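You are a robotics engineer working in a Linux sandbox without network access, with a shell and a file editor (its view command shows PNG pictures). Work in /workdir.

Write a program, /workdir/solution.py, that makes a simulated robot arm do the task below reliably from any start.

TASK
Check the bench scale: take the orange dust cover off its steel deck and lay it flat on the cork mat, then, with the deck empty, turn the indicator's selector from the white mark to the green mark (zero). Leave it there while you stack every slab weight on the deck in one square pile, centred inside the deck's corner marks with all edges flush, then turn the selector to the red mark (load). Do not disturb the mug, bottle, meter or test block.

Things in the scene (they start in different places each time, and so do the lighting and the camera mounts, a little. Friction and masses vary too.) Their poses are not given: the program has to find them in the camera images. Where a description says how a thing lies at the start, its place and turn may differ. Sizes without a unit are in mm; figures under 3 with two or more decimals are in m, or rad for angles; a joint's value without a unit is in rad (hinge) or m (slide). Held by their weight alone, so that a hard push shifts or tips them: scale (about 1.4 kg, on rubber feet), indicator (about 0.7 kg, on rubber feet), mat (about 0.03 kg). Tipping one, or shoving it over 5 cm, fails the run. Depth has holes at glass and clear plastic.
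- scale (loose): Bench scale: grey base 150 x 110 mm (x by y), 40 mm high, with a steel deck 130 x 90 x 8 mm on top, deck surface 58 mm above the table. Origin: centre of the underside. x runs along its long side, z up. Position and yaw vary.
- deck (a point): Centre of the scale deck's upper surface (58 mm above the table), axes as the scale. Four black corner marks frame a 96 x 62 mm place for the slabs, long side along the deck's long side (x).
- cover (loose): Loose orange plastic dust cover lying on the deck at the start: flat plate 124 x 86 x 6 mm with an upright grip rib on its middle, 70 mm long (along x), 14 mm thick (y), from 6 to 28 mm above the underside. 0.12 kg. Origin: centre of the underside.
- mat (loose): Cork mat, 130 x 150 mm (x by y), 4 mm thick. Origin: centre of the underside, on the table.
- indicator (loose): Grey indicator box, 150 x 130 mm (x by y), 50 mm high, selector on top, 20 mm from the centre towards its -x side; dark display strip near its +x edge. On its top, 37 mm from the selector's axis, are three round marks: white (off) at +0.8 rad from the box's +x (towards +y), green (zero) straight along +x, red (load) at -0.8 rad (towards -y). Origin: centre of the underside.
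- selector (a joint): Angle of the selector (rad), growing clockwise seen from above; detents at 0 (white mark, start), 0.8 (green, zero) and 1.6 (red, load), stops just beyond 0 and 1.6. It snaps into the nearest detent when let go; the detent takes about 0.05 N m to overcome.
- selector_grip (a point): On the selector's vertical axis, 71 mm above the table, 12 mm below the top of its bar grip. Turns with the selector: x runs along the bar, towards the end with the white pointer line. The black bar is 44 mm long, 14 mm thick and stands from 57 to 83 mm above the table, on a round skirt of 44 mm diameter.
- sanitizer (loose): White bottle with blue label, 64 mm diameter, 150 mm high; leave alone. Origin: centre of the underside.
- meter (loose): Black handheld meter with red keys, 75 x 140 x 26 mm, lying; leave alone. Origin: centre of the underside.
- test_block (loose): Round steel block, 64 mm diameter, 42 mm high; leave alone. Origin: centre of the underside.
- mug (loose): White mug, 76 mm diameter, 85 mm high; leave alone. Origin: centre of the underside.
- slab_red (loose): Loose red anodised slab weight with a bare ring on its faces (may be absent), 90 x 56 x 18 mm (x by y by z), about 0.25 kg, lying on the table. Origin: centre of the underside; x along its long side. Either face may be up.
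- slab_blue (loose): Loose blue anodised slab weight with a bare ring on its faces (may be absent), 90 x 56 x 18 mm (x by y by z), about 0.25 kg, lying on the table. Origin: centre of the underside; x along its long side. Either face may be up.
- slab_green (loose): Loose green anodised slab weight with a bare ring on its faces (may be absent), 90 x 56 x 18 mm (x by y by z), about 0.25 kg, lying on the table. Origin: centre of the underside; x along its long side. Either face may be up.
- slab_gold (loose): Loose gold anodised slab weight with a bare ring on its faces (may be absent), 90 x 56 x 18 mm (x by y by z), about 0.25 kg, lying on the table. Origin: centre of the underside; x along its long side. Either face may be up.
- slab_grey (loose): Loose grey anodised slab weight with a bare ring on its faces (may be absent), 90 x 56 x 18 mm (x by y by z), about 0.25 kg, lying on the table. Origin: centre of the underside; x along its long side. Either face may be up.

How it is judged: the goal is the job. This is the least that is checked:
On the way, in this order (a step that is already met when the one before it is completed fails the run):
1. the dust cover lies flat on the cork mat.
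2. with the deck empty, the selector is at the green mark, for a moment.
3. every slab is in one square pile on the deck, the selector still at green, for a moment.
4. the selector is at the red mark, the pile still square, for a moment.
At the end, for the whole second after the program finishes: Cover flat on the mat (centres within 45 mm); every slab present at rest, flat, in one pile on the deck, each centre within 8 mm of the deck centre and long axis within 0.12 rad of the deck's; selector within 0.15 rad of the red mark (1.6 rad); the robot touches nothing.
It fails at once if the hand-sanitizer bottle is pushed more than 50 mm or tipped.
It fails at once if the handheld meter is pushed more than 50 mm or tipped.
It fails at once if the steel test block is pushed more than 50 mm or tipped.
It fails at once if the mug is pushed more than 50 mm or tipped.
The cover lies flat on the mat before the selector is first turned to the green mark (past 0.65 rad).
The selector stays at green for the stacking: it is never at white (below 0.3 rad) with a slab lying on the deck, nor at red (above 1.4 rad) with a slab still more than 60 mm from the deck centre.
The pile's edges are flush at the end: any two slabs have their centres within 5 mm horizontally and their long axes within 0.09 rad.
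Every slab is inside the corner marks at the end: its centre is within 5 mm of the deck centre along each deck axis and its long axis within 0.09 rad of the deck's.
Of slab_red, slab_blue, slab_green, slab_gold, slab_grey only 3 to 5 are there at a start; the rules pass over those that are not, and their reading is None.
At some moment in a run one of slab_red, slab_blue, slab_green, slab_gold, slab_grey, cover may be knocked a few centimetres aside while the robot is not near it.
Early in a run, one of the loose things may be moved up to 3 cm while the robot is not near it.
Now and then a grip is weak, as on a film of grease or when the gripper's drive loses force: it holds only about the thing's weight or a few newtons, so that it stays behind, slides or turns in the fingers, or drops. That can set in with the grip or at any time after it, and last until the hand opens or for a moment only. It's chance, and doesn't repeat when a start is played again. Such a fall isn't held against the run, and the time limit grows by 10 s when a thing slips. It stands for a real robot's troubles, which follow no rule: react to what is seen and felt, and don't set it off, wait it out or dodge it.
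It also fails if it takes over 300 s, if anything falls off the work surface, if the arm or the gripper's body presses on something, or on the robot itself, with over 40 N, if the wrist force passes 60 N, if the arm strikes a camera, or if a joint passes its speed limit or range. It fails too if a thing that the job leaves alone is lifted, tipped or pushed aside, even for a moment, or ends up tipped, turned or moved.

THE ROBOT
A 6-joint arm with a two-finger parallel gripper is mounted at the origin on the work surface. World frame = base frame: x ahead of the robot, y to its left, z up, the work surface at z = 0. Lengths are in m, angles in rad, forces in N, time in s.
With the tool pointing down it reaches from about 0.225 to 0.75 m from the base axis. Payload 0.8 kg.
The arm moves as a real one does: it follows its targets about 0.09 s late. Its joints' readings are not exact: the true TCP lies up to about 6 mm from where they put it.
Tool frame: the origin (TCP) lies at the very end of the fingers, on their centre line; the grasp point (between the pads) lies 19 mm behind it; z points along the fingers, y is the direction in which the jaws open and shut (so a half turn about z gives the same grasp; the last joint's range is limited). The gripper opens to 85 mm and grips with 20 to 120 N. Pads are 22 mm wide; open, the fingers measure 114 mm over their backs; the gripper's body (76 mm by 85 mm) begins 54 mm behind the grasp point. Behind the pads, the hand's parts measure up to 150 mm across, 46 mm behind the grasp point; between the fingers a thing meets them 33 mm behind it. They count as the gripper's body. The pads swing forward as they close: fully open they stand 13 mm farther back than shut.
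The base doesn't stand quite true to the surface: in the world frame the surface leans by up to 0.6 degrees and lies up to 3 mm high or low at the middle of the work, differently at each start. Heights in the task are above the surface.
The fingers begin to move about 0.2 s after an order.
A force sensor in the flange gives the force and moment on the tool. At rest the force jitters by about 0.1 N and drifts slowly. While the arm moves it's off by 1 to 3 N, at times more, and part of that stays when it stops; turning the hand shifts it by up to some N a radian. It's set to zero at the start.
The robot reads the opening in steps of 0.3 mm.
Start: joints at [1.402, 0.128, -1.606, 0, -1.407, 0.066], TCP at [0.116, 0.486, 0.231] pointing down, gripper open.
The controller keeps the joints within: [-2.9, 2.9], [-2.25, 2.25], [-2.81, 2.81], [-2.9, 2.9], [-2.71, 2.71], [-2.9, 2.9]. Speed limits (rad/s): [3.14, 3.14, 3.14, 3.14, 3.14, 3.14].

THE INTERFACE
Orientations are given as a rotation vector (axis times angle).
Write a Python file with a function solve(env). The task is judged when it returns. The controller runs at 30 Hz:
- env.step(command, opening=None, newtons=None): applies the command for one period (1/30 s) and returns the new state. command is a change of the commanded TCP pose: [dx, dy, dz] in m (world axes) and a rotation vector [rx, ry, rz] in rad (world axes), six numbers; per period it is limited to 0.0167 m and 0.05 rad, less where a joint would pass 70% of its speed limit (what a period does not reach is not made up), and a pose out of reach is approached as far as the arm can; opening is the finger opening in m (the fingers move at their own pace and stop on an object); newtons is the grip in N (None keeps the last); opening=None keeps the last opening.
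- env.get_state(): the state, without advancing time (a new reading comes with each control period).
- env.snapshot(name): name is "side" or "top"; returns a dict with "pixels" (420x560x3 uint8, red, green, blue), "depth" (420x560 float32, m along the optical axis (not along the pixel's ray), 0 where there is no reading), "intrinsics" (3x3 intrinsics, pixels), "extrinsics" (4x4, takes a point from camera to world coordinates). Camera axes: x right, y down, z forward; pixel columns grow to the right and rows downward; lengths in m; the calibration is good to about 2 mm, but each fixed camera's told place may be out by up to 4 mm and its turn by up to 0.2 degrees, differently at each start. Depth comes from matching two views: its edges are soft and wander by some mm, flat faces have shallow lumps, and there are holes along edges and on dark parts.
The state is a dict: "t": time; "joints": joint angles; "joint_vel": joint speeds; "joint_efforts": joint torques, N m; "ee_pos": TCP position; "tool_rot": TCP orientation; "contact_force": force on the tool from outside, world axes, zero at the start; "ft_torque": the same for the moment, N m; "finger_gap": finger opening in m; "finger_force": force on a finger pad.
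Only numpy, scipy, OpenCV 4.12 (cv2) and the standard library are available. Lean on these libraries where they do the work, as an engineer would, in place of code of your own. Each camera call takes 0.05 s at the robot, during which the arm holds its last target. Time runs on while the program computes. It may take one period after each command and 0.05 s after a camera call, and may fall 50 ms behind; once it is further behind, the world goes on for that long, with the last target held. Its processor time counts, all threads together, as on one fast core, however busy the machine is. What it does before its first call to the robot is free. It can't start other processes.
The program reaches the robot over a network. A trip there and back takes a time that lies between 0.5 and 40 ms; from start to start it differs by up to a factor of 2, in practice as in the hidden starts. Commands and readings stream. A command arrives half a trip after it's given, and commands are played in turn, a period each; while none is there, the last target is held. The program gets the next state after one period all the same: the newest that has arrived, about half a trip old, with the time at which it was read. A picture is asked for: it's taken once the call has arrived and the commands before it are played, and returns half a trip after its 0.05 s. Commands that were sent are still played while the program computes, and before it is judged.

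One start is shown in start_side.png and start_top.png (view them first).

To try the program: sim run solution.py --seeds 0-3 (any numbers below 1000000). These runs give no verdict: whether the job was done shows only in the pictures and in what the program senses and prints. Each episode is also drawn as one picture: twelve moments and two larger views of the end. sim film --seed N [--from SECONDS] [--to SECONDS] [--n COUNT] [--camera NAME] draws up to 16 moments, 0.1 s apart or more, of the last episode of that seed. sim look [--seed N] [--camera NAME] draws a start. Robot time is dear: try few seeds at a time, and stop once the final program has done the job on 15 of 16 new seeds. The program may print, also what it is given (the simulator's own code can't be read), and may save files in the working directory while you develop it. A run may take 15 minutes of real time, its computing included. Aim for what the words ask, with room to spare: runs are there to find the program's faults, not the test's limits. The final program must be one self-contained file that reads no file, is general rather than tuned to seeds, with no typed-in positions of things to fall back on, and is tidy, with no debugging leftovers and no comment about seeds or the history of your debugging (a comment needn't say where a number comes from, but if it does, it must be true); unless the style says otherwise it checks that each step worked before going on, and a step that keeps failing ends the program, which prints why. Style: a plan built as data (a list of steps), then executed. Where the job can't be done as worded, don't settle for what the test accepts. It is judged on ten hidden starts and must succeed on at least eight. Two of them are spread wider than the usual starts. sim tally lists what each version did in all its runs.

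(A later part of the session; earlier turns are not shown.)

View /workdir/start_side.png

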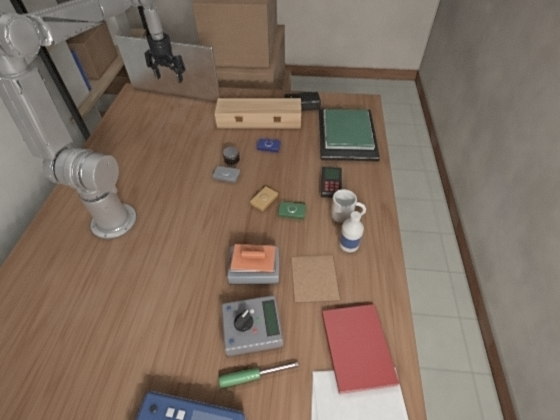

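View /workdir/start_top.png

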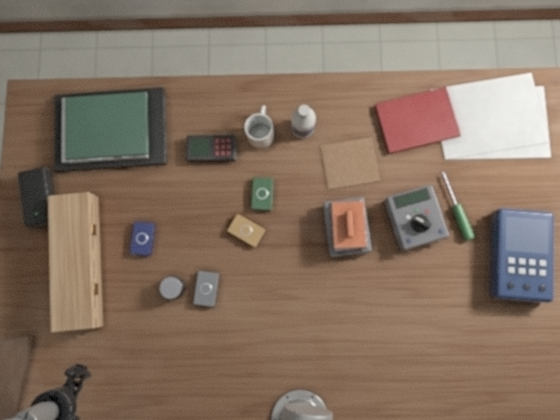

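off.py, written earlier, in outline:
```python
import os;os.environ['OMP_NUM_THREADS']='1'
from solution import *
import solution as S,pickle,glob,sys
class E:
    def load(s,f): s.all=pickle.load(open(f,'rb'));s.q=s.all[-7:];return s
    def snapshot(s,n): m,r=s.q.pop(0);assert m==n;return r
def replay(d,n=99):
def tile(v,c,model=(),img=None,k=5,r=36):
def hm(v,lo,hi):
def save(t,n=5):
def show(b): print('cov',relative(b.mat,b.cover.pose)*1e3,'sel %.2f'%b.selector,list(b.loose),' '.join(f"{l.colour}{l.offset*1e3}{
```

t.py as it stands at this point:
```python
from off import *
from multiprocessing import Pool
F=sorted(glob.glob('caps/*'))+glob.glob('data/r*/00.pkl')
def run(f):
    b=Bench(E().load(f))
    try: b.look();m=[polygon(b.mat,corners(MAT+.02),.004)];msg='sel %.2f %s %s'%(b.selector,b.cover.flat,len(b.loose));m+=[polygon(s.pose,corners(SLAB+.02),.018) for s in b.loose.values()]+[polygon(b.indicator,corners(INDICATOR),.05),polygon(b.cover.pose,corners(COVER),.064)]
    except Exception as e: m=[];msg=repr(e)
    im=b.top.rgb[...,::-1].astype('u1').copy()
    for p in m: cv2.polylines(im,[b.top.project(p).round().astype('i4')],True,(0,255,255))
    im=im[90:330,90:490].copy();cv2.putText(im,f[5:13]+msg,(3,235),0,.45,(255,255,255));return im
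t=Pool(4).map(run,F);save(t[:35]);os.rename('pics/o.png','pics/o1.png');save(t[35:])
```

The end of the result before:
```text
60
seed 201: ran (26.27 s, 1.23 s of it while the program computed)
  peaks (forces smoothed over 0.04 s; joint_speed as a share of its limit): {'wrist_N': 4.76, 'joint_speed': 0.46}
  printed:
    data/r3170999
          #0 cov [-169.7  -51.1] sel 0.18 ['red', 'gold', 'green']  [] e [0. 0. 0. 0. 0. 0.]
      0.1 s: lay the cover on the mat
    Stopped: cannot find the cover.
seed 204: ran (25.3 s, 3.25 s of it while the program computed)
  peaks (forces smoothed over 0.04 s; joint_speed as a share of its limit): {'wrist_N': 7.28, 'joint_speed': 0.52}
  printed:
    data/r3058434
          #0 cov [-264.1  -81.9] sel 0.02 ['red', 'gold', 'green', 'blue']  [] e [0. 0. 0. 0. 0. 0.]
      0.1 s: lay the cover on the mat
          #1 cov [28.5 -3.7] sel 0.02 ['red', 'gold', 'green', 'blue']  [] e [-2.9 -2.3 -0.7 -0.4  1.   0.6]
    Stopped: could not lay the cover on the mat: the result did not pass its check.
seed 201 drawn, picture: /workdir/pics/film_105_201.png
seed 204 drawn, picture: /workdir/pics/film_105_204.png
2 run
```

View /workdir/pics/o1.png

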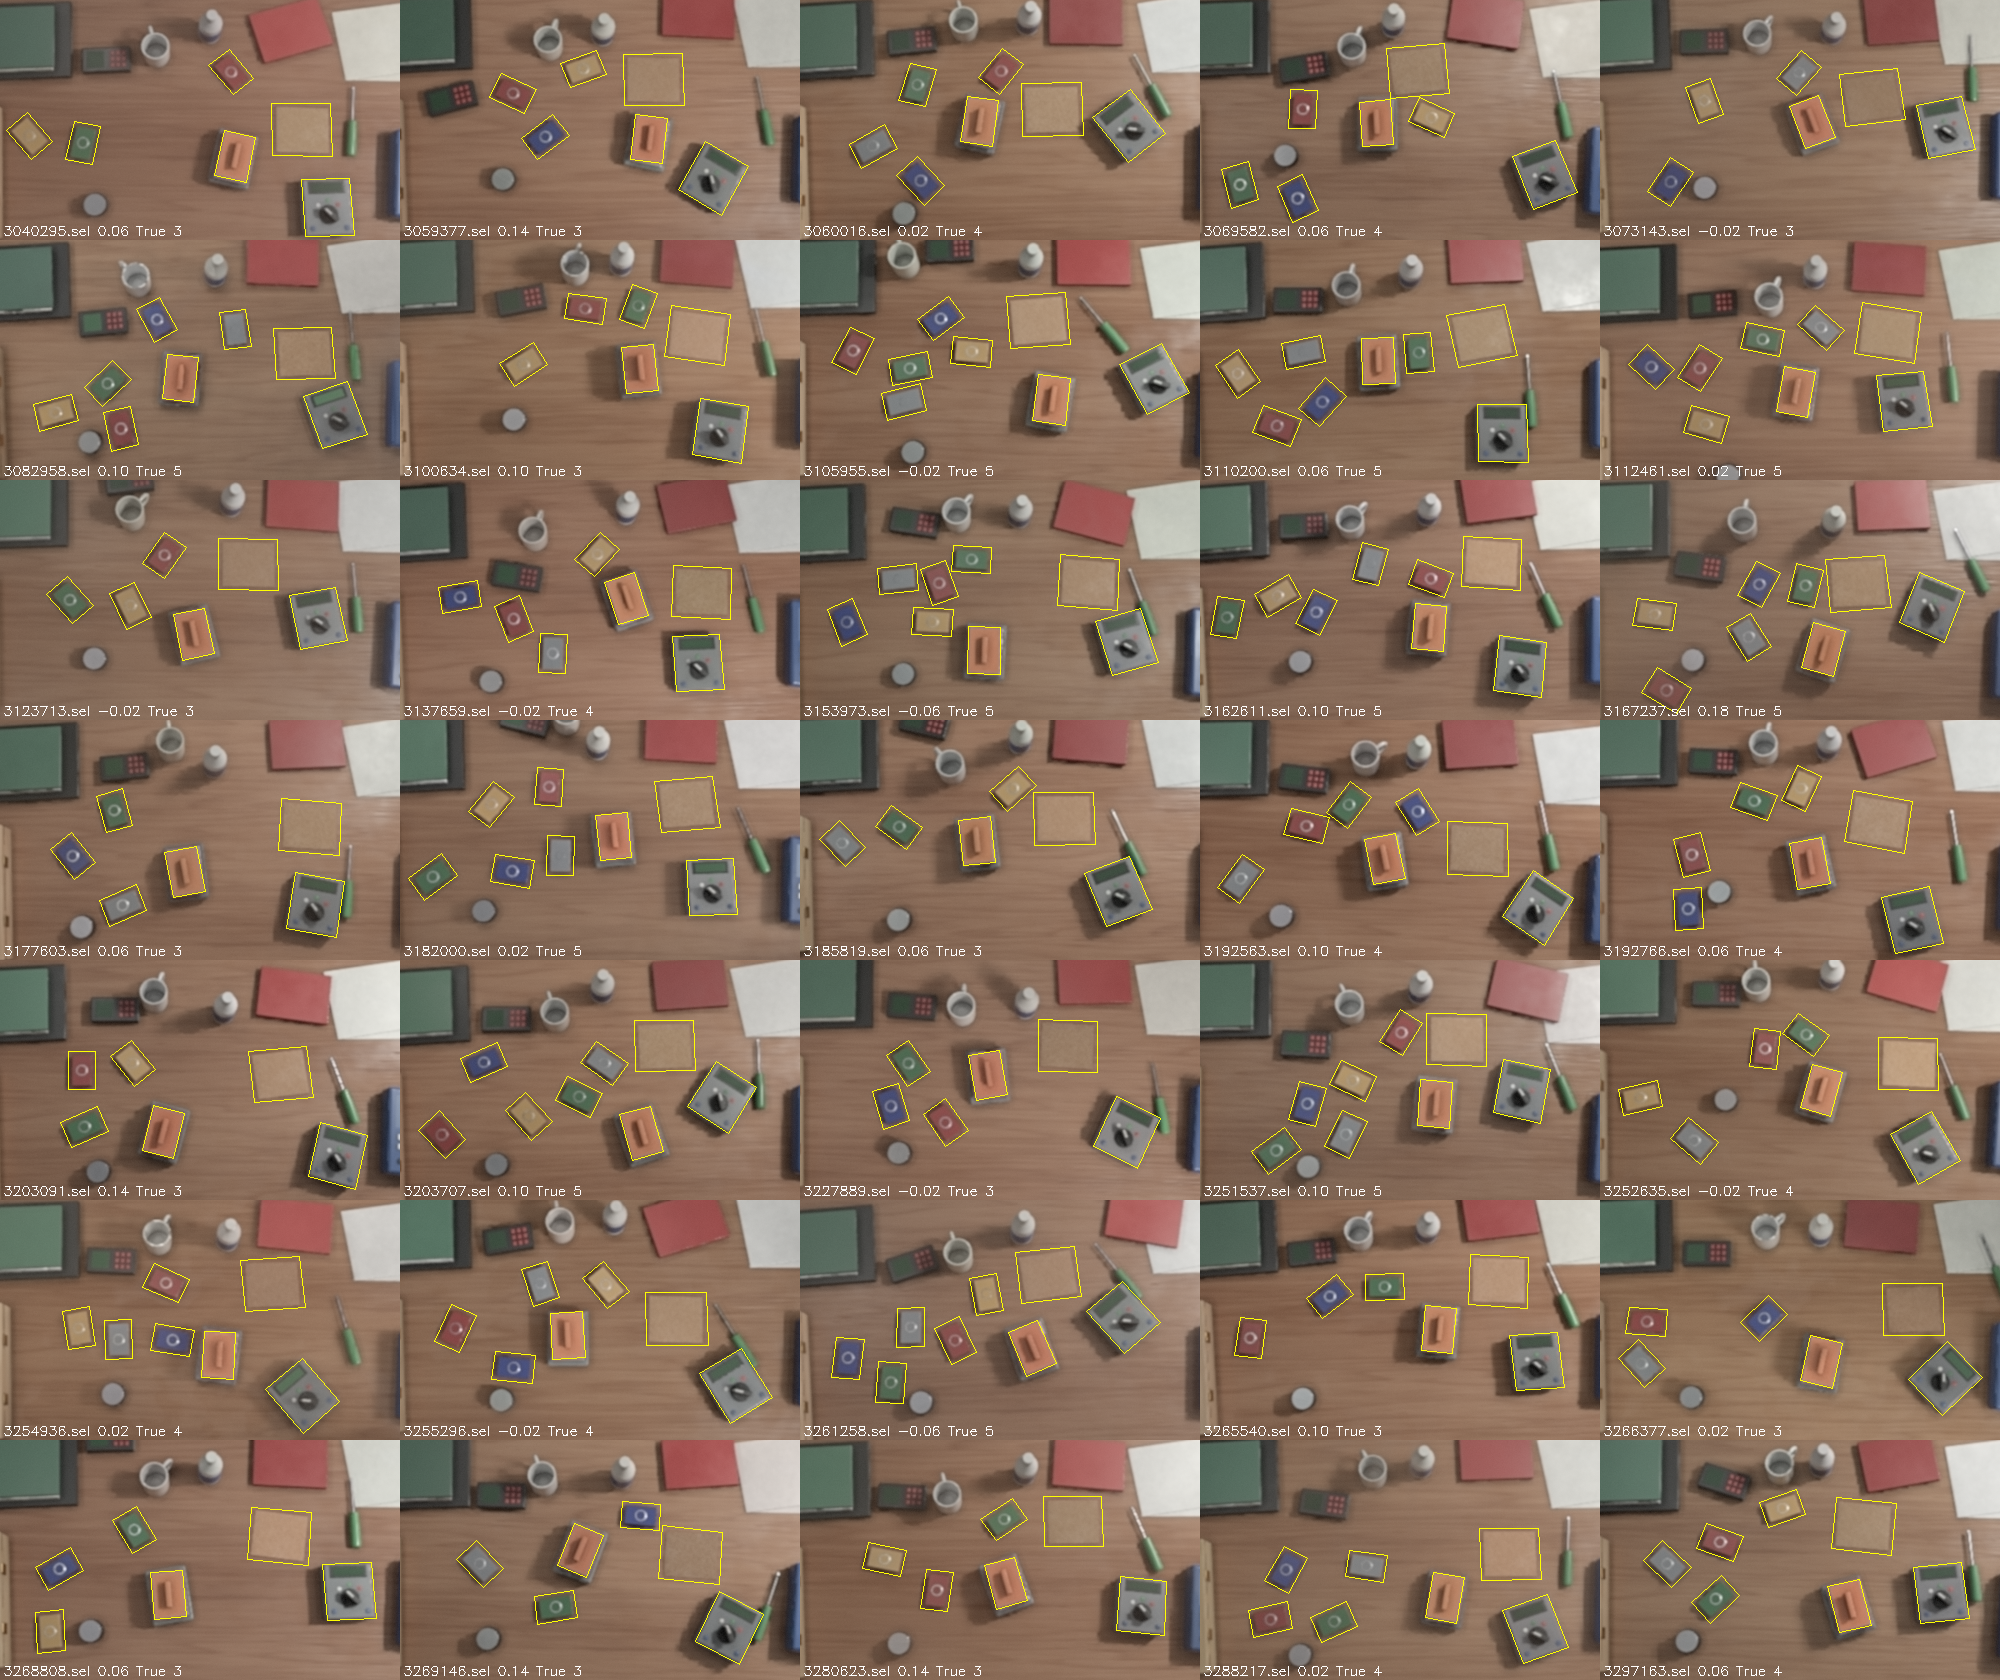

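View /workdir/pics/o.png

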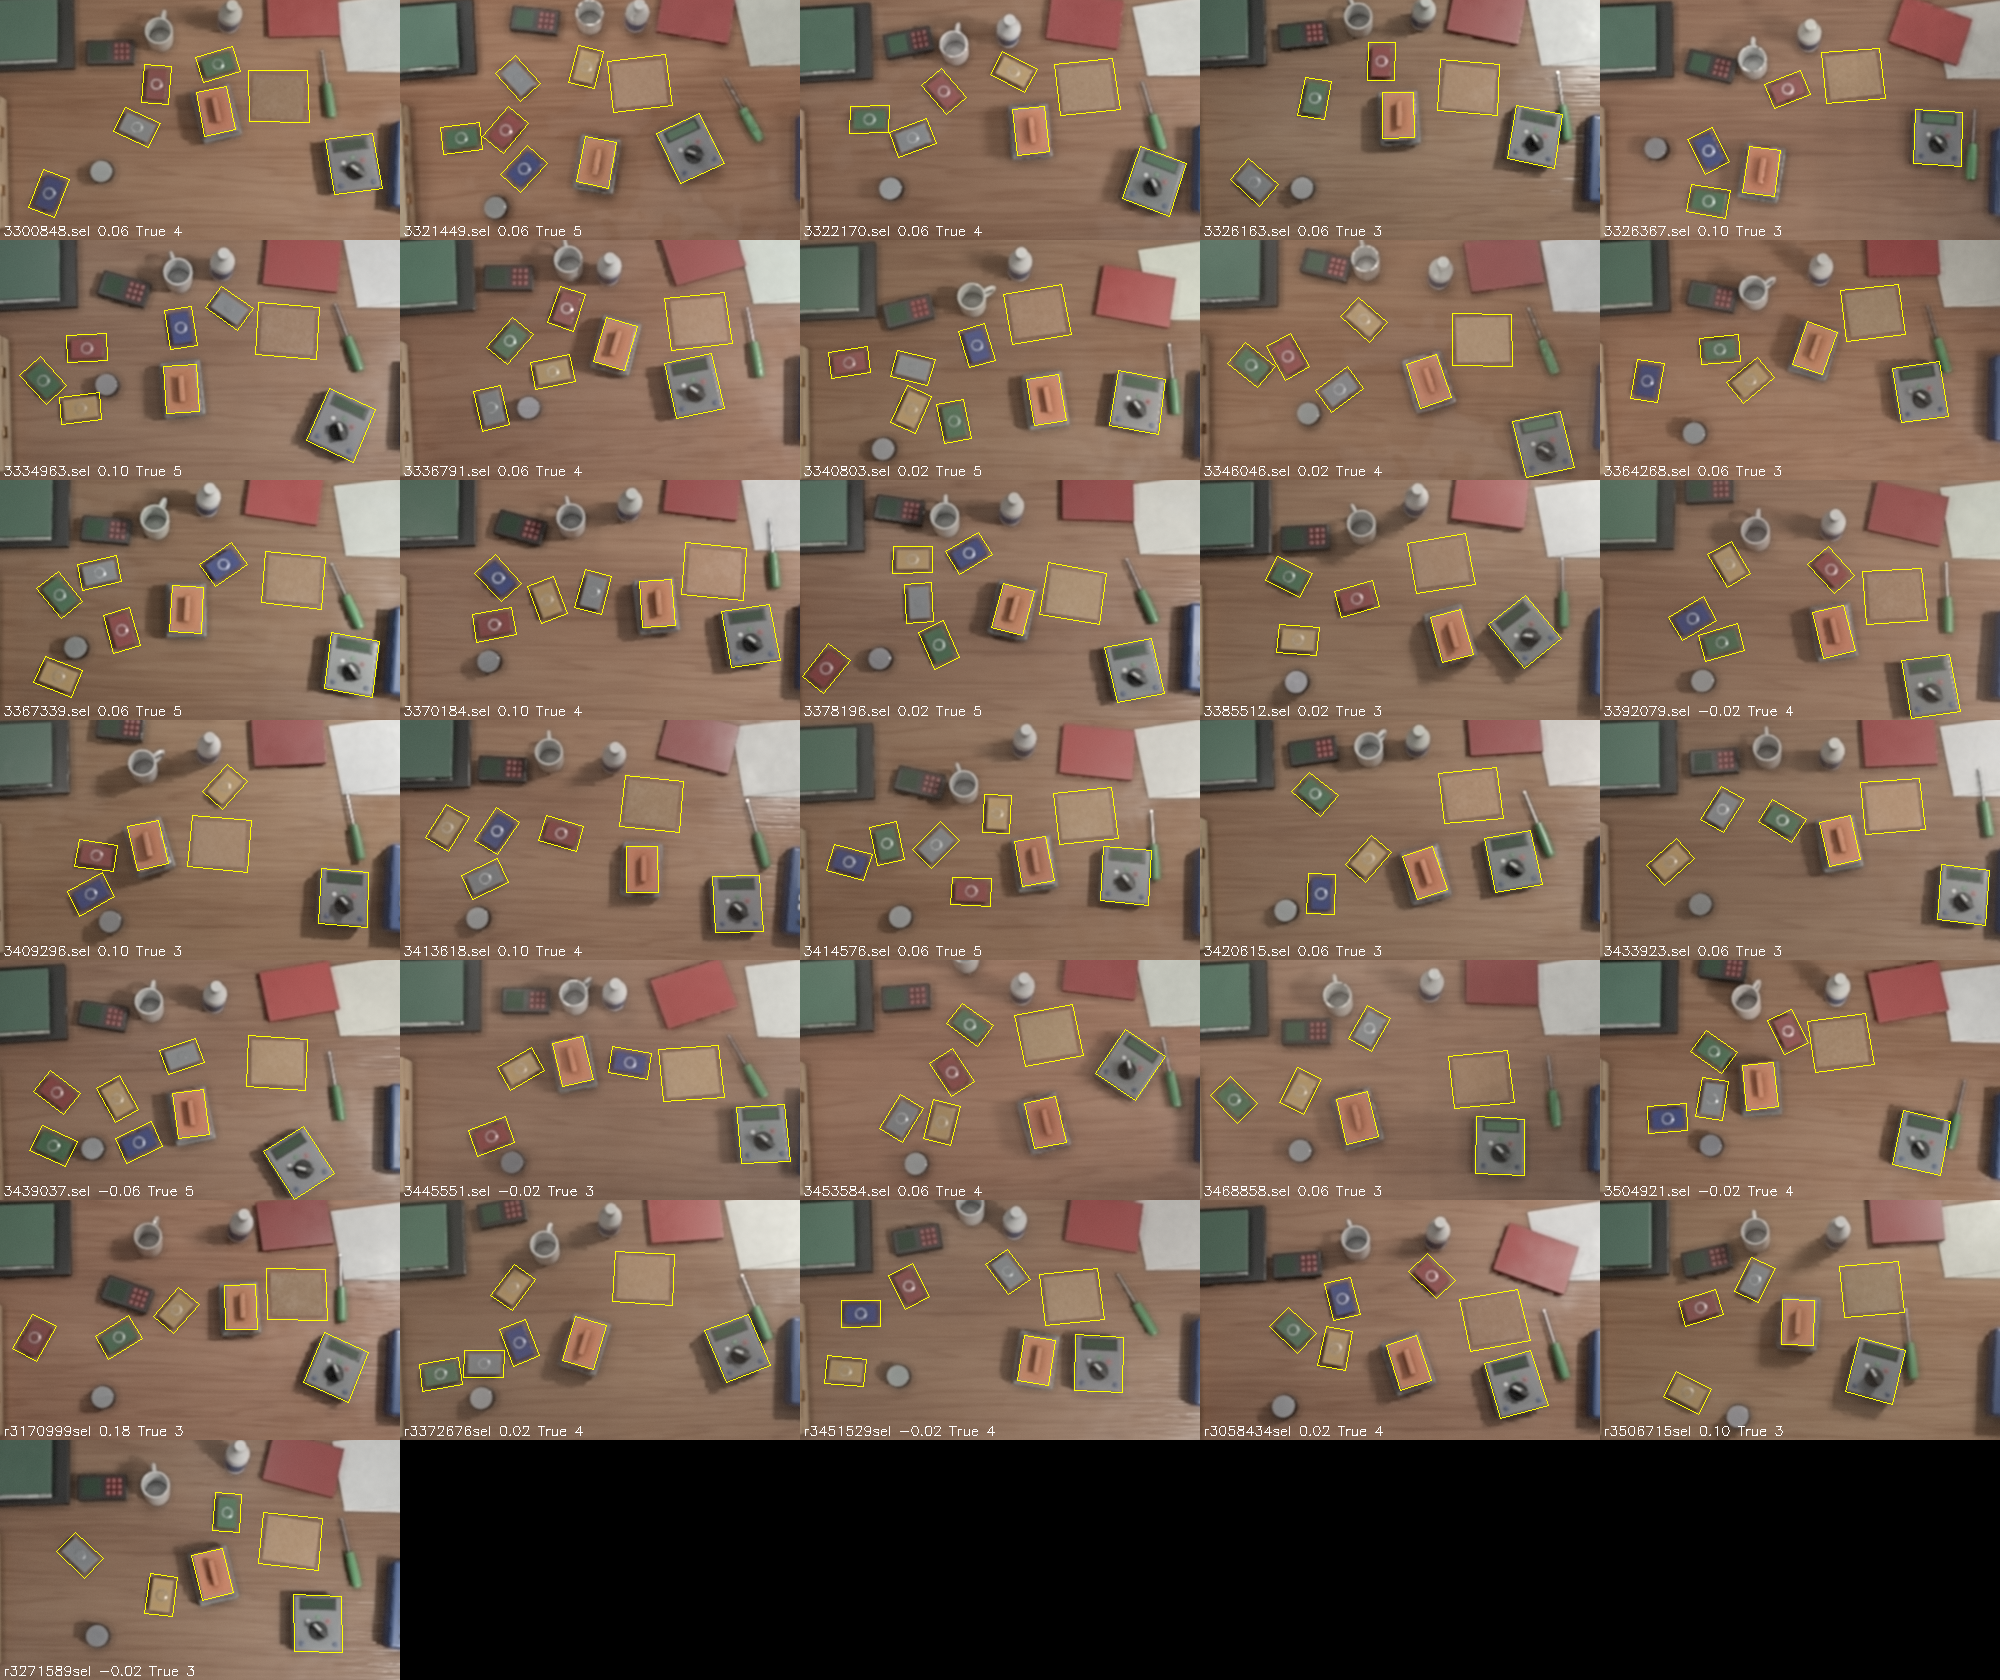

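```bash
cd /workdir; cat > t.py <<'E'
from off import *
from multiprocessing import Pool
np.set_printoptions(precision=2)
F=sorted(glob.glob('caps/*'))+glob.glob('data/r*/00.pkl')
_s=S.search;SC=[]
def se(*a):
    r=_s(*a)
    if a[2]==MAT_H: SC.append(r[1])
    return r
S.search=se
def run(f):
    b=Bench(E().load(f));b.look();v=b.top;sm=cv2.GaussianBlur(v.rgb,(0,0),.6)
    find_rectangle(v,'m',b.cork*(outside(b.mat,MAT,v.xy)>.0)+.2*(outside(b.mat,MAT,v.xy)<=.0),MAT,MAT_H,None,0)
    c=sm[...,0]-sm[...,1];c/=np.median(c[v.table]);cv=outside(b.cover.pose,COVER,v.xy)<-.01;m=outside(b.mat,MAT,v.xy)<-.01
    rest=morph(c*(abs(v.hue-21)<10),cv2.MORPH_OPEN,5)[v.in_reach&(outside(b.cover.pose,COVER,v.xy)>.02)]
    return [*np.percentile(c[cv],[10,50]),np.median(c[m]),np.percentile(rest,99),rest.max(),np.median(v.hue[cv]),np.median(v.redness[cv]),SC[-2],SC[-1],np.median(c[cv])/np.median(c[m]),np.median(c[cv])/rest.max()]
R=np.array(Pool(4).map(run,F));print('cov10 cov50 mat rest99 restmax hue redness matscore 2nd cov/mat cov/rest');print(np.percentile(R,[0,5,50,95,100],axis=0))
for f,r in zip(F,R):
    if '3170999' in f or '3058434' in f or r[7]<.45: print(f,r)
t=[]
for d in('r3170999','r3058434'):
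  for k in('00','01'):
    v=View(E().load(f'data/{d}/{k}.pkl'),'top',4);sm=cv2.GaussianBlur(v.rgb,(0,0),.6);c=sm[...,0]-sm[...,1];c/=np.median(c[v.table])
    t+=[cv2.resize(x[100:300,200:470],None,fx=2,fy=2) for x in(v.rgb[...,::-1].astype('u1'),cv2.applyColorMap(np.clip((c-.6)*200,0,255).astype('u1'),cv2.COLORMAP_TURBO),cv2.applyColorMap(np.clip(cork_cue(v,None)*200,0,255).astype('u1'),cv2.COLORMAP_TURBO))]
save(t,3)
E
python3 t.py
```

View /workdir/pics/o.png

```text
cov10 cov50 mat rest99 restmax hue redness matscore 2nd cov/mat cov/rest
[[ 1.28  1.58  0.72  1.06  1.08 15.94  0.08  0.32  0.16  1.52  1.35]
 [ 1.3   1.65  0.82  1.07  1.1  16.37  0.1   0.48  0.2   1.68  1.45]
 [ 1.58  1.96  0.98  1.12  1.15 18.65  0.14  0.98  0.28  2.06  1.73]
 [ 1.89  2.29  1.13  1.19  1.23 21.84  0.19  1.36  0.37  2.32  1.98]
 [ 2.15  2.38  1.21  1.23  1.29 22.79  0.2   1.48  0.49  2.43  2.07]]
caps/3266377.pkl [ 1.61  1.94  0.91  1.13  1.18 15.94  0.16  0.33  0.2   2.14  1.65]
caps/3269146.pkl [ 1.46  1.88  0.88  1.1   1.12 17.32  0.16  0.4   0.3   2.13  1.68]
data/r3170999/00.pkl [ 1.29  1.62  0.77  1.09  1.14 22.79  0.08  1.04  0.24  2.1   1.41]
data/r3058434/00.pkl [ 1.47  1.9   1.    1.08  1.1  19.29  0.14  0.32  0.24  1.91  1.73]
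```

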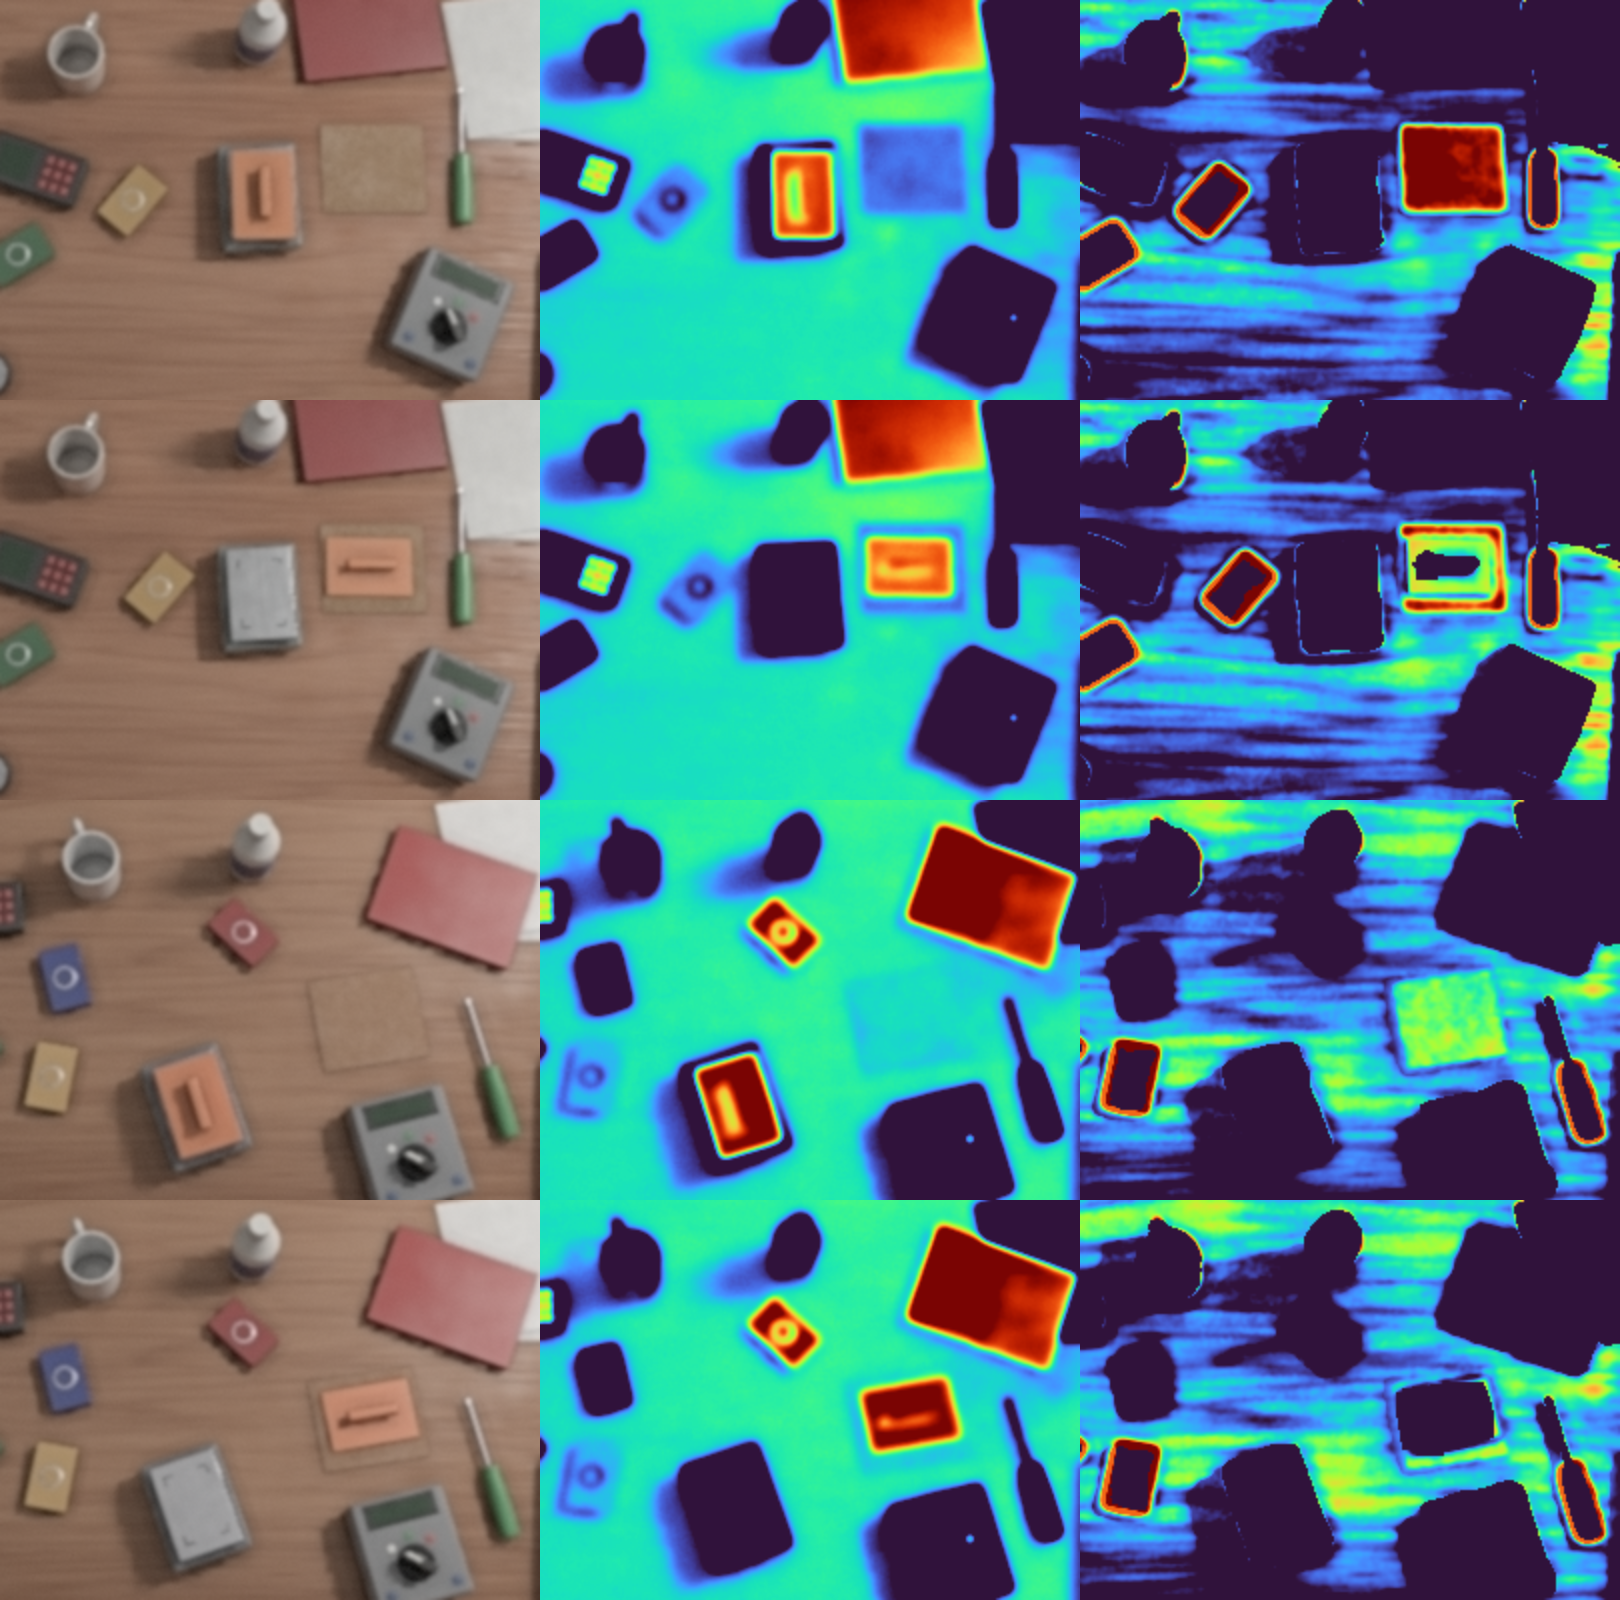

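```bash
cd /workdir && cat src/a.py
```

```bash
cd /workdir && sed -n 1,420p src/b.py
```

```bash
cd /workdir && sed -n '421,$p' src/b.py; cat off.py ed.py mk
```

```text
"""Bench-scale check: cover to the mat, selector to zero, slabs on the deck, selector to load.

The job is a list of steps (build_plan), each with an action and a test. The executor looks at
the bench, acts on the first step whose test fails and looks again, so whatever slips or is
knocked aside is put right before the job goes on.

Units are m, rad, N and s. A pose is (x, y, yaw). Things are located in the bench frame: the top
camera's idea of the world, levelled to the table. HandEye maps that frame to the robot's.
"""
from dataclasses import dataclass
from functools import partial
from itertools import product, takewhile
from typing import Callable

import cv2
import numpy as np
from scipy import ndimage
from scipy.optimize import least_squares
from scipy.spatial import KDTree
from scipy.spatial.transform import Rotation
from scipy.special import ndtr

# The things.
SLAB, SLAB_H = np.array([0.090, 0.056]), 0.018
SCALE, SCALE_H = np.array([0.150, 0.110]), 0.040
DECK, DECK_H = np.array([0.130, 0.090]), 0.058
CORNER_MARKS = np.array([0.096, 0.062])
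COVER, COVER_H, RIB, RIB_TOP = np.array([0.124, 0.086]), 0.006, np.array([0.070, 0.014]), 0.028
MAT, MAT_H = np.array([0.150, 0.130]), 0.004
INDICATOR, INDICATOR_H = np.array([0.150, 0.130]), 0.050
DISPLAY, DISPLAY_AT = np.array([0.032, 0.096]), np.array([0.052, 0.0])
BAR, BAR_TOP, SELECTOR_AT = np.array([0.044, 0.014]), 0.083, np.array([-0.020, 0.0])
TALLEST = 0.150
MARKS = {"white": 0.0, "green": 0.8, "red": 1.6}
WOOD_HUE = 24
SLAB_HUES = {"red": (-25, 13), "gold": (29, 60), "green": (85, 175), "blue": (200, 265)}
SLAB_COLOURS = (*SLAB_HUES, "grey")

# The robot.
RATE = 30
REACH = (0.25, 0.745)
WRIST_RANGE = 2.6
TRAVEL_H = TALLEST + 0.04
FULL_OPEN = 0.085
ENOUGH_ROOM = 0.003
STEEP = 0.5     # sideways lean beyond which a thing is better pushed than gripped
TOUCH_SPEED, CAREFUL_SPEED, TRAVEL_SPEED, TURN_SPEED = 0.008, 0.017, 0.47, 1.35

# How well the job is to be done: (distance, angle) from the deck's centre and axis.
SQUARE = (0.0018, 0.03)
STILL_SQUARE = (0.0028, 0.045)
COVER_TOLERANCE = 0.018


class Failure(Exception):
    """An action or a look did not work out; the message says why."""


# ---------------------------------------------------------------- geometry

def wrap(angle, period=2 * np.pi):
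    return (angle + period / 2) % period - period / 2


def heading(angle):
    return np.stack([np.cos(angle), np.sin(angle)], -1)


def turn(angle):
    return np.array([heading(angle), heading(angle + np.pi / 2)]).T


def to_local(pose, xy):
    return (xy - pose[:2]) @ turn(pose[2])


def from_local(pose, xy):
    return np.asarray(xy) @ turn(pose[2]).T + pose[:2]


def compose(pose, offset):
    return np.r_[from_local(pose, offset[:2]), pose[2] + offset[2]]


def relative(pose, other):
    """Offset of `other` from `pose`, for things that look the same after a half turn."""
    return np.r_[to_local(pose, other[:2]), wrap(other[2] - pose[2], np.pi)]


def within(offset, tolerance):
    return np.hypot(*offset[:2]) < tolerance[0] and abs(offset[2]) < tolerance[1]


def outside(pose, size, xy):
    """How far points lie outside a rectangle; negative inside it."""
    return (np.abs(to_local(pose, xy)) - size / 2).max(-1)


def at_height(xy, z):
    return np.concatenate([xy, np.full(xy.shape[:-1] + (1,), z)], -1)


def corners(size):
    return np.array([[1, 1], [-1, 1], [-1, -1], [1, -1]]) * size / 2


def grid(half_width, cell):
    n = int(half_width / cell)
    return np.moveaxis(np.mgrid[-n:n + 1, -n:n + 1], 0, -1) * cell


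def morph(image, operation, width):
    kernel = np.ones((width, width), np.uint8)
    return cv2.morphologyEx(image.astype(np.float32), operation, kernel).astype(image.dtype)


# ---------------------------------------------------------------- pictures

class View:
    """A few frames of one camera, averaged, with each pixel's place and height on the bench."""

    def __init__(self, env, name, frames, first=None):
        shots = [env.snapshot(name) for _ in range(frames)]
        self.intrinsics = shots[0]["intrinsics"]
        axes, eye = shots[0]["extrinsics"][:3, :3], shots[0]["extrinsics"][:3, 3]
        self.rgb = np.mean([shot["pixels"] for shot in shots], 0, dtype=np.float32)

        depths = np.array([shot["depth"] for shot in shots])
        weight = cv2.GaussianBlur((depths > 0).mean(0, dtype=np.float32), (0, 0), 0.8)
        depth = cv2.GaussianBlur(depths.mean(0), (0, 0), 0.8) / np.maximum(weight, 1e-6)
        self.valid = weight > 0.3
        rows, columns = np.indices(depth.shape)
        pixels = np.stack([columns, rows, np.ones(depth.shape)], -1)
        rays = pixels @ (axes @ np.linalg.inv(self.intrinsics)).T
        points = eye + rays * depth[..., None]
        middle, plane = self._fit_table(points[::4, ::4][self.valid[::4, ::4]])
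        self.height = (points[..., 2] - points[..., :2] @ plane[:2] - plane[2]) * self.valid

        # Depth gives the table's lean well but its level poorly, so only the lean is taken.
        self.pivot = first.pivot if first else np.r_[middle, 0]
        self.lean = first.lean if first else Rotation.from_rotvec([plane[1], -plane[0], 0])
        level = self.lean.inv().as_matrix()
        self.axes, self.eye = level @ axes, self.pivot + level @ (eye - self.pivot)
        rays = rays @ level.T
        self.slant = rays[..., :2] / rays[..., 2:]
        self.xy = self.eye[:2] + self.slant * (self.height - self.eye[2])[..., None]
        self.in_reach = np.linalg.norm(self.xy, axis=-1) < REACH[1] + 0.1
        self.table = self.valid & self.in_reach & (np.abs(self.height) < 0.004)
        self.raised = self.height > 0.011

        # Hue and redness are taken against the wood, which cancels the tint of the light.
        smooth = cv2.GaussianBlur(self.rgb, (0, 0), 0.6) + 1
        hue, self.saturation, _ = cv2.split(cv2.cvtColor(smooth / 256, cv2.COLOR_RGB2HSV))
        self.hue = hue - np.median(hue[self.table]) + WOOD_HUE
        redness = np.log(smooth[..., 0] / smooth[..., 1])
        self.redness = redness - np.median(redness[self.table])
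        self.brightness = self.rgb.mean(-1)

    @staticmethod
    def _fit_table(points):
        points = points[(np.hypot(*points.T[:2]) < REACH[1] + 0.1) & (np.abs(points[:, 2]) < 0.03)]
        design, z = at_height(points[:, :2], 1), points[:, 2]
        plane = np.array([0, 0, np.median(z)])
        for tolerance in (0.012, 0.006, 0.004, 0.004):
            near = np.abs(z - design @ plane) < tolerance
            plane = np.linalg.lstsq(design[near], z[near], rcond=None)[0]
        return points[:, :2].mean(0), plane

    def project(self, points):
        pixels = (points - self.eye) @ self.axes @ self.intrinsics.T
        return pixels[..., :2] / pixels[..., 2:]

    def sample(self, image, points):
        where = np.moveaxis(self.project(points), -1, 0)[::-1]
        return ndimage.map_coordinates(image, where, np.float32, order=1)

    def points(self, mask):
        return np.c_[self.xy[mask], self.height[mask]]

    def plane(self, mask, pose):
        """The slopes of a patch along x and y, and its height at the pose."""
        points = self.points(mask & self.valid)
        return np.linalg.lstsq(at_height(points[:, :2] - pose[:2], 1), points[:, 2], rcond=None)[0]

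    def solid_points(self):
        """Points on all that stands on the table, with the soft depth edges made into steps
        and moved out by a pixel, as they wander."""
        high = morph(self.height, cv2.MORPH_DILATE, 7)
        low = morph(np.where(self.valid, self.height, high), cv2.MORPH_ERODE, 7)
        height = np.where(self.height > (high + low) / 2, high, low) * self.raised
        height = morph(height * morph(height > 0.012, cv2.MORPH_OPEN, 3), cv2.MORPH_DILATE, 3)
        mask = (height > 0) & morph(self.in_reach, cv2.MORPH_DILATE, 31)
        return np.c_[self._xy_at(mask, height[mask, None]), height[mask]]

    def _xy_at(self, mask, z):
        return self.eye[:2] + self.slant[mask] * (z - self.eye[2])

    def coloured(self, colour):
        if colour == "grey":
            return self.saturation < 0.12
        if colour == "orange":
            return (self.redness > 0.07) & (np.abs(self.hue - 21) < 10)
        low, high = SLAB_HUES[colour]
        return (self.saturation >= 0.12) & ((self.hue - low) % 360 < high - low)

    def outline(self, mask, z):
        """Pose and size of the smallest rectangle round a patch that lies at height z."""
        centre, size, degrees = cv2.minAreaRect((self._xy_at(mask, z) * 1000).astype(np.float32))
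        yaw = np.radians(degrees + 90 * (size[1] > size[0]))
        return np.r_[np.array(centre) / 1000, wrap(yaw, np.pi)], np.sort(size)[::-1] / 1000


def patches(mask, least_pixels, least_width=5):
    """The connected parts of a mask, largest first, with holes filled and slivers removed."""
    solid = np.zeros(mask.shape, np.uint8)
    contours = cv2.findContours(mask.astype(np.uint8), cv2.RETR_LIST, cv2.CHAIN_APPROX_SIMPLE)[0]
    for contour in contours:
        if cv2.contourArea(contour) < 250:
            cv2.fillPoly(solid, [contour], 1)
    _, labels, stats, _ = cv2.connectedComponentsWithStats(
        morph(solid | mask, cv2.MORPH_OPEN, least_width))
    areas = stats[:, cv2.CC_STAT_AREA]
    return [labels == i for i in np.argsort(-areas) if i and areas[i] >= least_pixels]


def search(view, cue, z, template, centre, span, yaws, cell):
    """Pose and score of the best match of a flat template, at height z, to a cue image."""
    stencil = grid(0.116, cell)
    margin = len(stencil) // 2
    places = grid(span + 0.116, cell) + centre[:2]
    image = view.sample(cue.astype(np.float32), at_height(places, z))
    matches = []
    for yaw in yaws:
        kernel = template(stencil @ turn(yaw)).astype(np.float32)
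        _, score, _, (j, i) = cv2.minMaxLoc(cv2.matchTemplate(image, kernel, cv2.TM_CCORR))
        matches.append((np.r_[places[i + margin, j + margin], yaw], score))
    return max(matches, key=lambda match: match[1])


def find_rectangle(view, name, cue, size, z, near=None, least_score=0.3):
    """Pose of a rectangle that the cue fills and its surroundings do not."""
    def template(xy):
        distance = outside(np.zeros(3), size, xy)
        inner = np.clip(0.5 - distance / 0.004, 0, 1)
        band = np.clip(3.5 - distance / 0.004, 0, 1) - inner
        return inner / inner.sum() - band / band.sum()

    centre, span = (view.pivot, REACH[1]) if near is None else (near, 0.05)
    pose, score = search(view, cue * view.in_reach, z, template, centre, span,
                         np.radians(np.arange(-90, 90, 5)), 0.004)
    if score < least_score:
        raise Failure(f"cannot find the {name}")
    return pose


# ---------------------------------------------------------------- sub-pixel model fitting
# A model is a list of convex polygons in the bench frame, painted in order; it starts with the
# parts of the ground.

GROUND_PARTS = 8


def polygon(pose, xy, z):
    return at_height(from_local(pose, xy), z)


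def disc(pose, centre, radius, z):
    return polygon(pose, centre + radius * heading(np.arange(12) * np.pi / 6), z)


def ground(pose, size, z):
    """What surrounds a box, in parts so that each side and corner has its own shade."""
    tiles = []
    for side in map(np.array, product((-1, 0, 1), repeat=2)):
        if side.any():
            tile = corners(np.where(side, 0.04, size))
            tiles.append(polygon(pose, tile + side * (size + 0.04) / 2, z))
    return tiles


def box(view, pose, size, bottom, top):
    """The faces of an upright box that the camera sees."""
    low, high = polygon(pose, corners(size), bottom), polygon(pose, corners(size), top)
    sides = [np.array([low[i - 1], low[i], high[i], high[i - 1]]) for i in range(4)
             if heading(pose[2] + i * np.pi / 2) @ (view.eye - low[i])[:2] > 0]
    return sides + [high]


def slab_model(view, pose, top, beneath=()):
    piece = corners(np.array([0.004, 0.008])) + [0.015, 0]
    ring = [polygon(pose + [0, 0, i * np.pi / 6], piece, top) for i in range(12)]
    return [*ground(pose, SLAB, top), *beneath, *box(view, pose, SLAB, top - SLAB_H, top), *ring]


def cover_model(view, pose, top):
    return (ground(pose, COVER, top) + [polygon(pose, corners(COVER), top - COVER_H / 2)]
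            + box(view, pose, RIB, top, top - COVER_H + RIB_TOP))


def indicator_model(view, pose):
    marks = [disc(pose, SELECTOR_AT + 0.037 * heading(MARKS["green"] - angle), 0.006, INDICATOR_H)
             for angle in MARKS.values()]
    return (ground(pose, INDICATOR, INDICATOR_H) + box(view, pose, INDICATOR, 0, INDICATOR_H)
            + [polygon(pose, DISPLAY_AT + corners(DISPLAY), INDICATOR_H)] + marks
            + [disc(pose, SELECTOR_AT, BAR[0] / 2, INDICATOR_H + 0.005)])


class Window:
    """The pixels of a view that show an upright box, to compare with painted models.
    The backdrop is an earlier view of what lies behind the box."""

    # Channels of YCrCb, their blur in pixels and their weight; shadows hardly touch the colour.
    CHANNELS = (([0], 0.8, 1.0), ([1, 2], 2.0, 4.0))

    def __init__(self, view, pose, size, bottom, top, backdrop=None):
        hull = view.project(np.vstack([polygon(pose, corners(size), z) for z in (bottom, top)]))
        mask = np.zeros(view.height.shape, np.uint8)
        cv2.fillConvexPoly(mask, cv2.convexHull(hull.round().astype(np.int32)), 1)
        rows, columns = np.nonzero(mask)
        self.view, self.pixels = view, np.array([columns, rows], float)
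        colours = cv2.cvtColor(view.rgb, cv2.COLOR_RGB2YCrCb)[rows, columns]
        self.colours = colours - np.median(colours, 0)
        self.backdrop = backdrop and cv2.cvtColor(backdrop.rgb, cv2.COLOR_RGB2YCrCb)[rows, columns]

    def _coverage(self, shape, blur):
        """Share of each blurred pixel that a polygon covers."""
        vertices = self.view.project(shape)
        normals = (np.roll(vertices, -1, 0) - vertices)[:, ::-1] * [1, -1]
        normals /= np.linalg.norm(normals, axis=1, keepdims=True) + 1e-9
        normals *= np.sign((vertices.mean(0) - vertices[0]) @ normals[0])
        inside = ndtr((normals @ self.pixels - (normals * vertices).sum(1)[:, None]) / blur)
        if len(shape) == 4:
            return np.maximum(inside[:2] + inside[2:] - 1, 0).prod(0)
        return inside.min(0)

    def mismatch(self, model):
        """Pixel errors left when each polygon is given the colour that suits it best."""
        errors = []
        for channels, blur, weight in self.CHANNELS:
            free, shares = np.ones(len(self.colours)), []
            for shape in reversed(model):
                shares.append(np.minimum(free, self._coverage(shape, blur)))
                free = free - shares[-1]
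            for channel in channels:
                colours, basis = self.colours[:, channel], shares + [free]
                if self.backdrop is not None:
                    basis.append(sum(shares[-GROUND_PARTS:]) * self.backdrop[:, channel])
                basis = np.array(basis)
                damped = basis @ basis.T + 0.02 * np.eye(len(basis))
                paint = np.linalg.solve(damped, basis @ colours)
                errors.append(weight * (paint @ basis - colours))
        return np.concatenate(errors)


def best_offset(mismatch):
    """The small pose offset that makes the pixel errors least."""
    unit = np.array([0.001, 0.001, 0.025])
    result = least_squares(lambda x: mismatch(x * unit), np.zeros(3), loss="soft_l1", f_scale=8,
                           ftol=1e-4, max_nfev=15)
    return result.x * unit


def refine(view, model, pose, size, bottom, top):
    window = Window(view, pose, size + 0.016, bottom, top)
    return compose(pose, best_offset(lambda x: window.mismatch(model(view, compose(pose, x)))))


# ---------------------------------------------------------------- finding the things

@dataclass
class Thing:
    name: str           # a slab's colour, or "cover"
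    pose: np.ndarray    # of its outline from above, x along the longer side
    size: np.ndarray    # of that outline
    middle: float       # height of its centre
    top: float
    roll: float = 0.0   # sideways lean
    flat: bool = True

    @property
    def bottom(self):
        return max(2 * self.middle - self.top, 0)

    @property
    def standing(self):
        return self.size.min() < SLAB_H + 0.016


def find_cover(view):
    found = patches(view.coloured("orange") & view.in_reach, 500)
    if not found:
        raise Failure("cannot find the cover")
    patch = max(found, key=lambda patch: np.median(view.redness[patch] * view.brightness[patch]))
    pose, size = view.outline(patch, np.median(view.height[patch]))
    plane = view.plane(morph(patch, cv2.MORPH_ERODE, 5), pose)
    height = np.percentile(view.height[patch & view.valid], 40)
    for bottom in (DECK_H, MAT_H):
        plate = bottom + COVER_H
        if abs(height - plate) < 0.009 and np.hypot(*plane[:2]) < 0.25:
            pose = find_rectangle(view, "cover", patch, COVER, plate, pose)
            pose = refine(view, partial(cover_model, top=plate), pose, COVER, plate, plate)
            return Thing("cover", pose, COVER, bottom + RIB_TOP / 2, bottom + RIB_TOP)
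    # It leans on something, so its rib lies downhill of its centre.
    slopes = plane[:2] @ turn(pose[2])
    rise = max(np.abs(slopes) @ size / 2, RIB_TOP - COVER_H)
    pose = compose(pose, np.r_[-0.014 * np.sin(np.arctan(slopes)), 0])
    return Thing("cover", pose, size, plane[2], plane[2] + rise, abs(np.arctan(slopes[1])), False)


def cork_cue(view, earlier):
    """The mat is a little brighter and yellower than the wood around it. Where the cover hides
    the table, the earlier cue stands."""
    red, green, blue = np.log(cv2.split(cv2.GaussianBlur(view.rgb, (0, 0), 1) + 1))
    wood = (view.valid & (np.abs(view.height) < 0.014) & (view.saturation > 0.2)
            & (np.abs(view.hue - 28) < 16))
    cover = morph(morph(view.coloured("orange"), cv2.MORPH_OPEN, 5), cv2.MORPH_DILATE, 7)
    wood &= ~cover

    def contrast(image, unit):
        around = cv2.blur(image * wood, (141, 141)) / (cv2.blur(wood * 1.0, (141, 141)) + 1e-6)
        return np.clip((image - around) / unit, 0, 2)

    cue = wood * (contrast(green, 0.15) + contrast(2 * green - red - blue, 0.04)) / 2
    return cue if earlier is None else np.where(cover, earlier, cue)


def find_indicator(view, near):
    cue = (np.abs(view.height - INDICATOR_H - 0.01) < 0.03) | ~view.valid
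    cue &= view.coloured("grey") | view.coloured("green") | (view.brightness < 50)
    pose = find_rectangle(view, "indicator", cue, INDICATOR, INDICATOR_H, near, least_score=0.5)
    strip = DISPLAY_AT + grid(0.4, 0.1) * DISPLAY
    pose = min((pose + [0, 0, quarter * np.pi / 2] for quarter in range(4)),
               key=lambda p: view.sample(view.brightness, polygon(p, strip, INDICATOR_H)).mean())
    return refine(view, indicator_model, pose, INDICATOR, 0, INDICATOR_H)


def read_selector(view, indicator):
    """The selector's angle, from the white line on its black bar."""
    def pointer_contrast(angle):
        bar = compose(indicator, np.r_[SELECTOR_AT, MARKS["green"] - angle])
        line = np.outer(np.linspace(0.006, 0.018, 7), [1, 0])
        pointer, *black = [view.sample(view.brightness, polygon(bar, xy, BAR_TOP)).mean()
                           for xy in (line, -line, line + [0, 0.005], line - [0, 0.005])]
        return pointer - np.mean(black)

    return max(np.arange(-0.3, 1.9, 0.04), key=pointer_contrast)


def find_deck(view, near, span, turn_span):
    """Pose of the empty deck, from its four corner marks."""
    def template(xy):
        corner = np.abs(xy) - CORNER_MARKS / 2
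        frame = np.exp(-0.5 * (corner.max(-1) / 0.002) ** 2)
        marks = frame * ndtr((corner.min(-1) + 0.012) / 0.002)
        gaps = frame * (corner.min(-1) < -0.02)
        return marks / marks.sum() - gaps / gaps.sum()

    dark = np.minimum(morph(np.log(view.brightness + 1), cv2.MORPH_BLACKHAT, 5), 0.15)
    pose, _ = search(view, dark, DECK_H, template, near, span,
                     near[2] + np.arange(-turn_span, turn_span + 0.01, 0.03), 0.001)
    pose, score = search(view, dark, DECK_H, template, pose, 0.002,
                         pose[2] + np.arange(-0.024, 0.025, 0.006), 0.0005)
    if score < 0.015:
        raise Failure("cannot see the deck's corner marks")
    return pose


def find_flat_slabs(view, top, region):
    """By colour, the slabs whose whole face shows, level, at this height."""
    level = region & (np.abs(view.height - top) < 0.011)
    masks = {colour: view.coloured(colour) & level for colour in SLAB_COLOURS}
    # Depth blurs outlines more on the scale than on the table.
    slack = 0.018 if top < DECK_H else 0.03
    texture = morph(np.log(view.brightness + 10), cv2.MORPH_GRADIENT, 3)
    wood_brightness = np.median(view.brightness[view.table])
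    border = grid(0.5, 1 / 32)
    border = border[np.abs(border).max(-1) == 0.5] * (SLAB + 0.03)
    slabs = {}
    for patch in (patch for mask in (*masks.values(), level) for patch in patches(mask, 280)):
        pose, size = view.outline(patch, top)
        if np.any(np.abs(size - SLAB) > slack):
            continue
        inner = morph(patch, cv2.MORPH_ERODE, 5) & view.valid
        plane = view.plane(inner, pose)
        core = polygon(pose, grid(0.5, 0.05) * (SLAB - slack), top)
        filled = view.sample(patch * 1.0, core).mean()
        colour = max(masks, key=lambda name: masks[name][inner].mean())
        # The meter is much the same height, but black and covered in keys.
        plain = (np.percentile(texture[inner], 25) < 0.09
                 and np.median(view.brightness[inner]) > 0.35 * wood_brightness)
        around = polygon(pose, border, top)
        stands_free = (view.sample(view.height, around) < top - 0.008).mean() > 0.75
        if (plain and stands_free and filled > 0.9 and masks[colour][inner].mean() > 0.5
                and abs(plane[2] - top) < 0.008 and np.hypot(*plane[:2]) < 0.22):
            slabs.setdefault(colour, Thing(colour, pose, SLAB, top - SLAB_H / 2, top))
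    return slabs


def find_fallen_slab(view, colour, region):
    """A slab in any attitude: a box fitted to its outline and to the depth inside that."""
    coloured = view.coloured(colour)
    found = patches(coloured & region, 100, least_width=4)
    if not found:
        return None
    patch = found[0]
    if colour != "grey":
        patch = patches(coloured & morph(patch, cv2.MORPH_DILATE, 13), 100, least_width=4)[0]
    inset = ndimage.distance_transform_edt(patch) * view.valid
    points = view.points(inset >= min(4, inset.max() - 1))
    directions = heading(np.arange(16) * np.pi / 8).T
    extents = (np.argwhere(patch)[:, ::-1] @ directions).max(0) + 0.5
    half = np.r_[SLAB, SLAB_H] / 2
    vertices = np.array(list(product((-1, 1), repeat=3))) * half

    def unpack(x):
        return x[:3] * 0.05, Rotation.from_euler("ZYX", x[3:]).as_matrix()

    def errors(x):
        centre, axes = unpack(x)
        facing = np.sign((view.eye - centre) @ axes)
        off_surface = ((points - centre) @ axes * facing - half).max(1)
        placed = vertices @ axes.T + centre
        return np.r_[off_surface / 0.003 * np.sqrt(20 / len(points)),
                     (view.project(placed) @ directions).max(0) - extents,
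                     min(placed[:, 2].min(), 0) / 0.001]

    centre = (points.mean(0) - [0, 0, SLAB_H * 0.7]) / 0.05
    yaw = view.outline(patch, points[:, 2].mean())[0][2]
    attitudes = ([(yaw, 0, roll) for roll in (0, -0.8, 0.8, 1.57)]
                 + [(yaw, pitch, 0) for pitch in (-0.5, 0.5)]
                 + [(yaw + 1.57, pitch, 0) for pitch in (-1.1, 1.1)])
    fits = [least_squares(errors, np.r_[centre, attitude], loss="soft_l1", max_nfev=30)
            for attitude in attitudes]
    centre, axes = unpack(min(fits, key=lambda fit: fit.cost).x)
    spans, top = axes[:2] * half, centre[2] + np.abs(axes[2]) @ half
    longest = spans[:, np.linalg.norm(spans, axis=0).argmax()]
    roll = np.arcsin(abs(axes[2, 1]))
    yaw = np.arctan2(-axes[0, 1], axes[1, 1]) if roll < 0.6 else np.arctan2(*longest[::-1])
    pose = np.r_[centre[:2], yaw]
    if top < SLAB_H + 0.008:
        return Thing(colour, pose, SLAB, SLAB_H / 2, SLAB_H)
    return Thing(colour, pose, 2 * np.abs(turn(yaw).T @ spans).sum(1), centre[2], top, roll, False)
```

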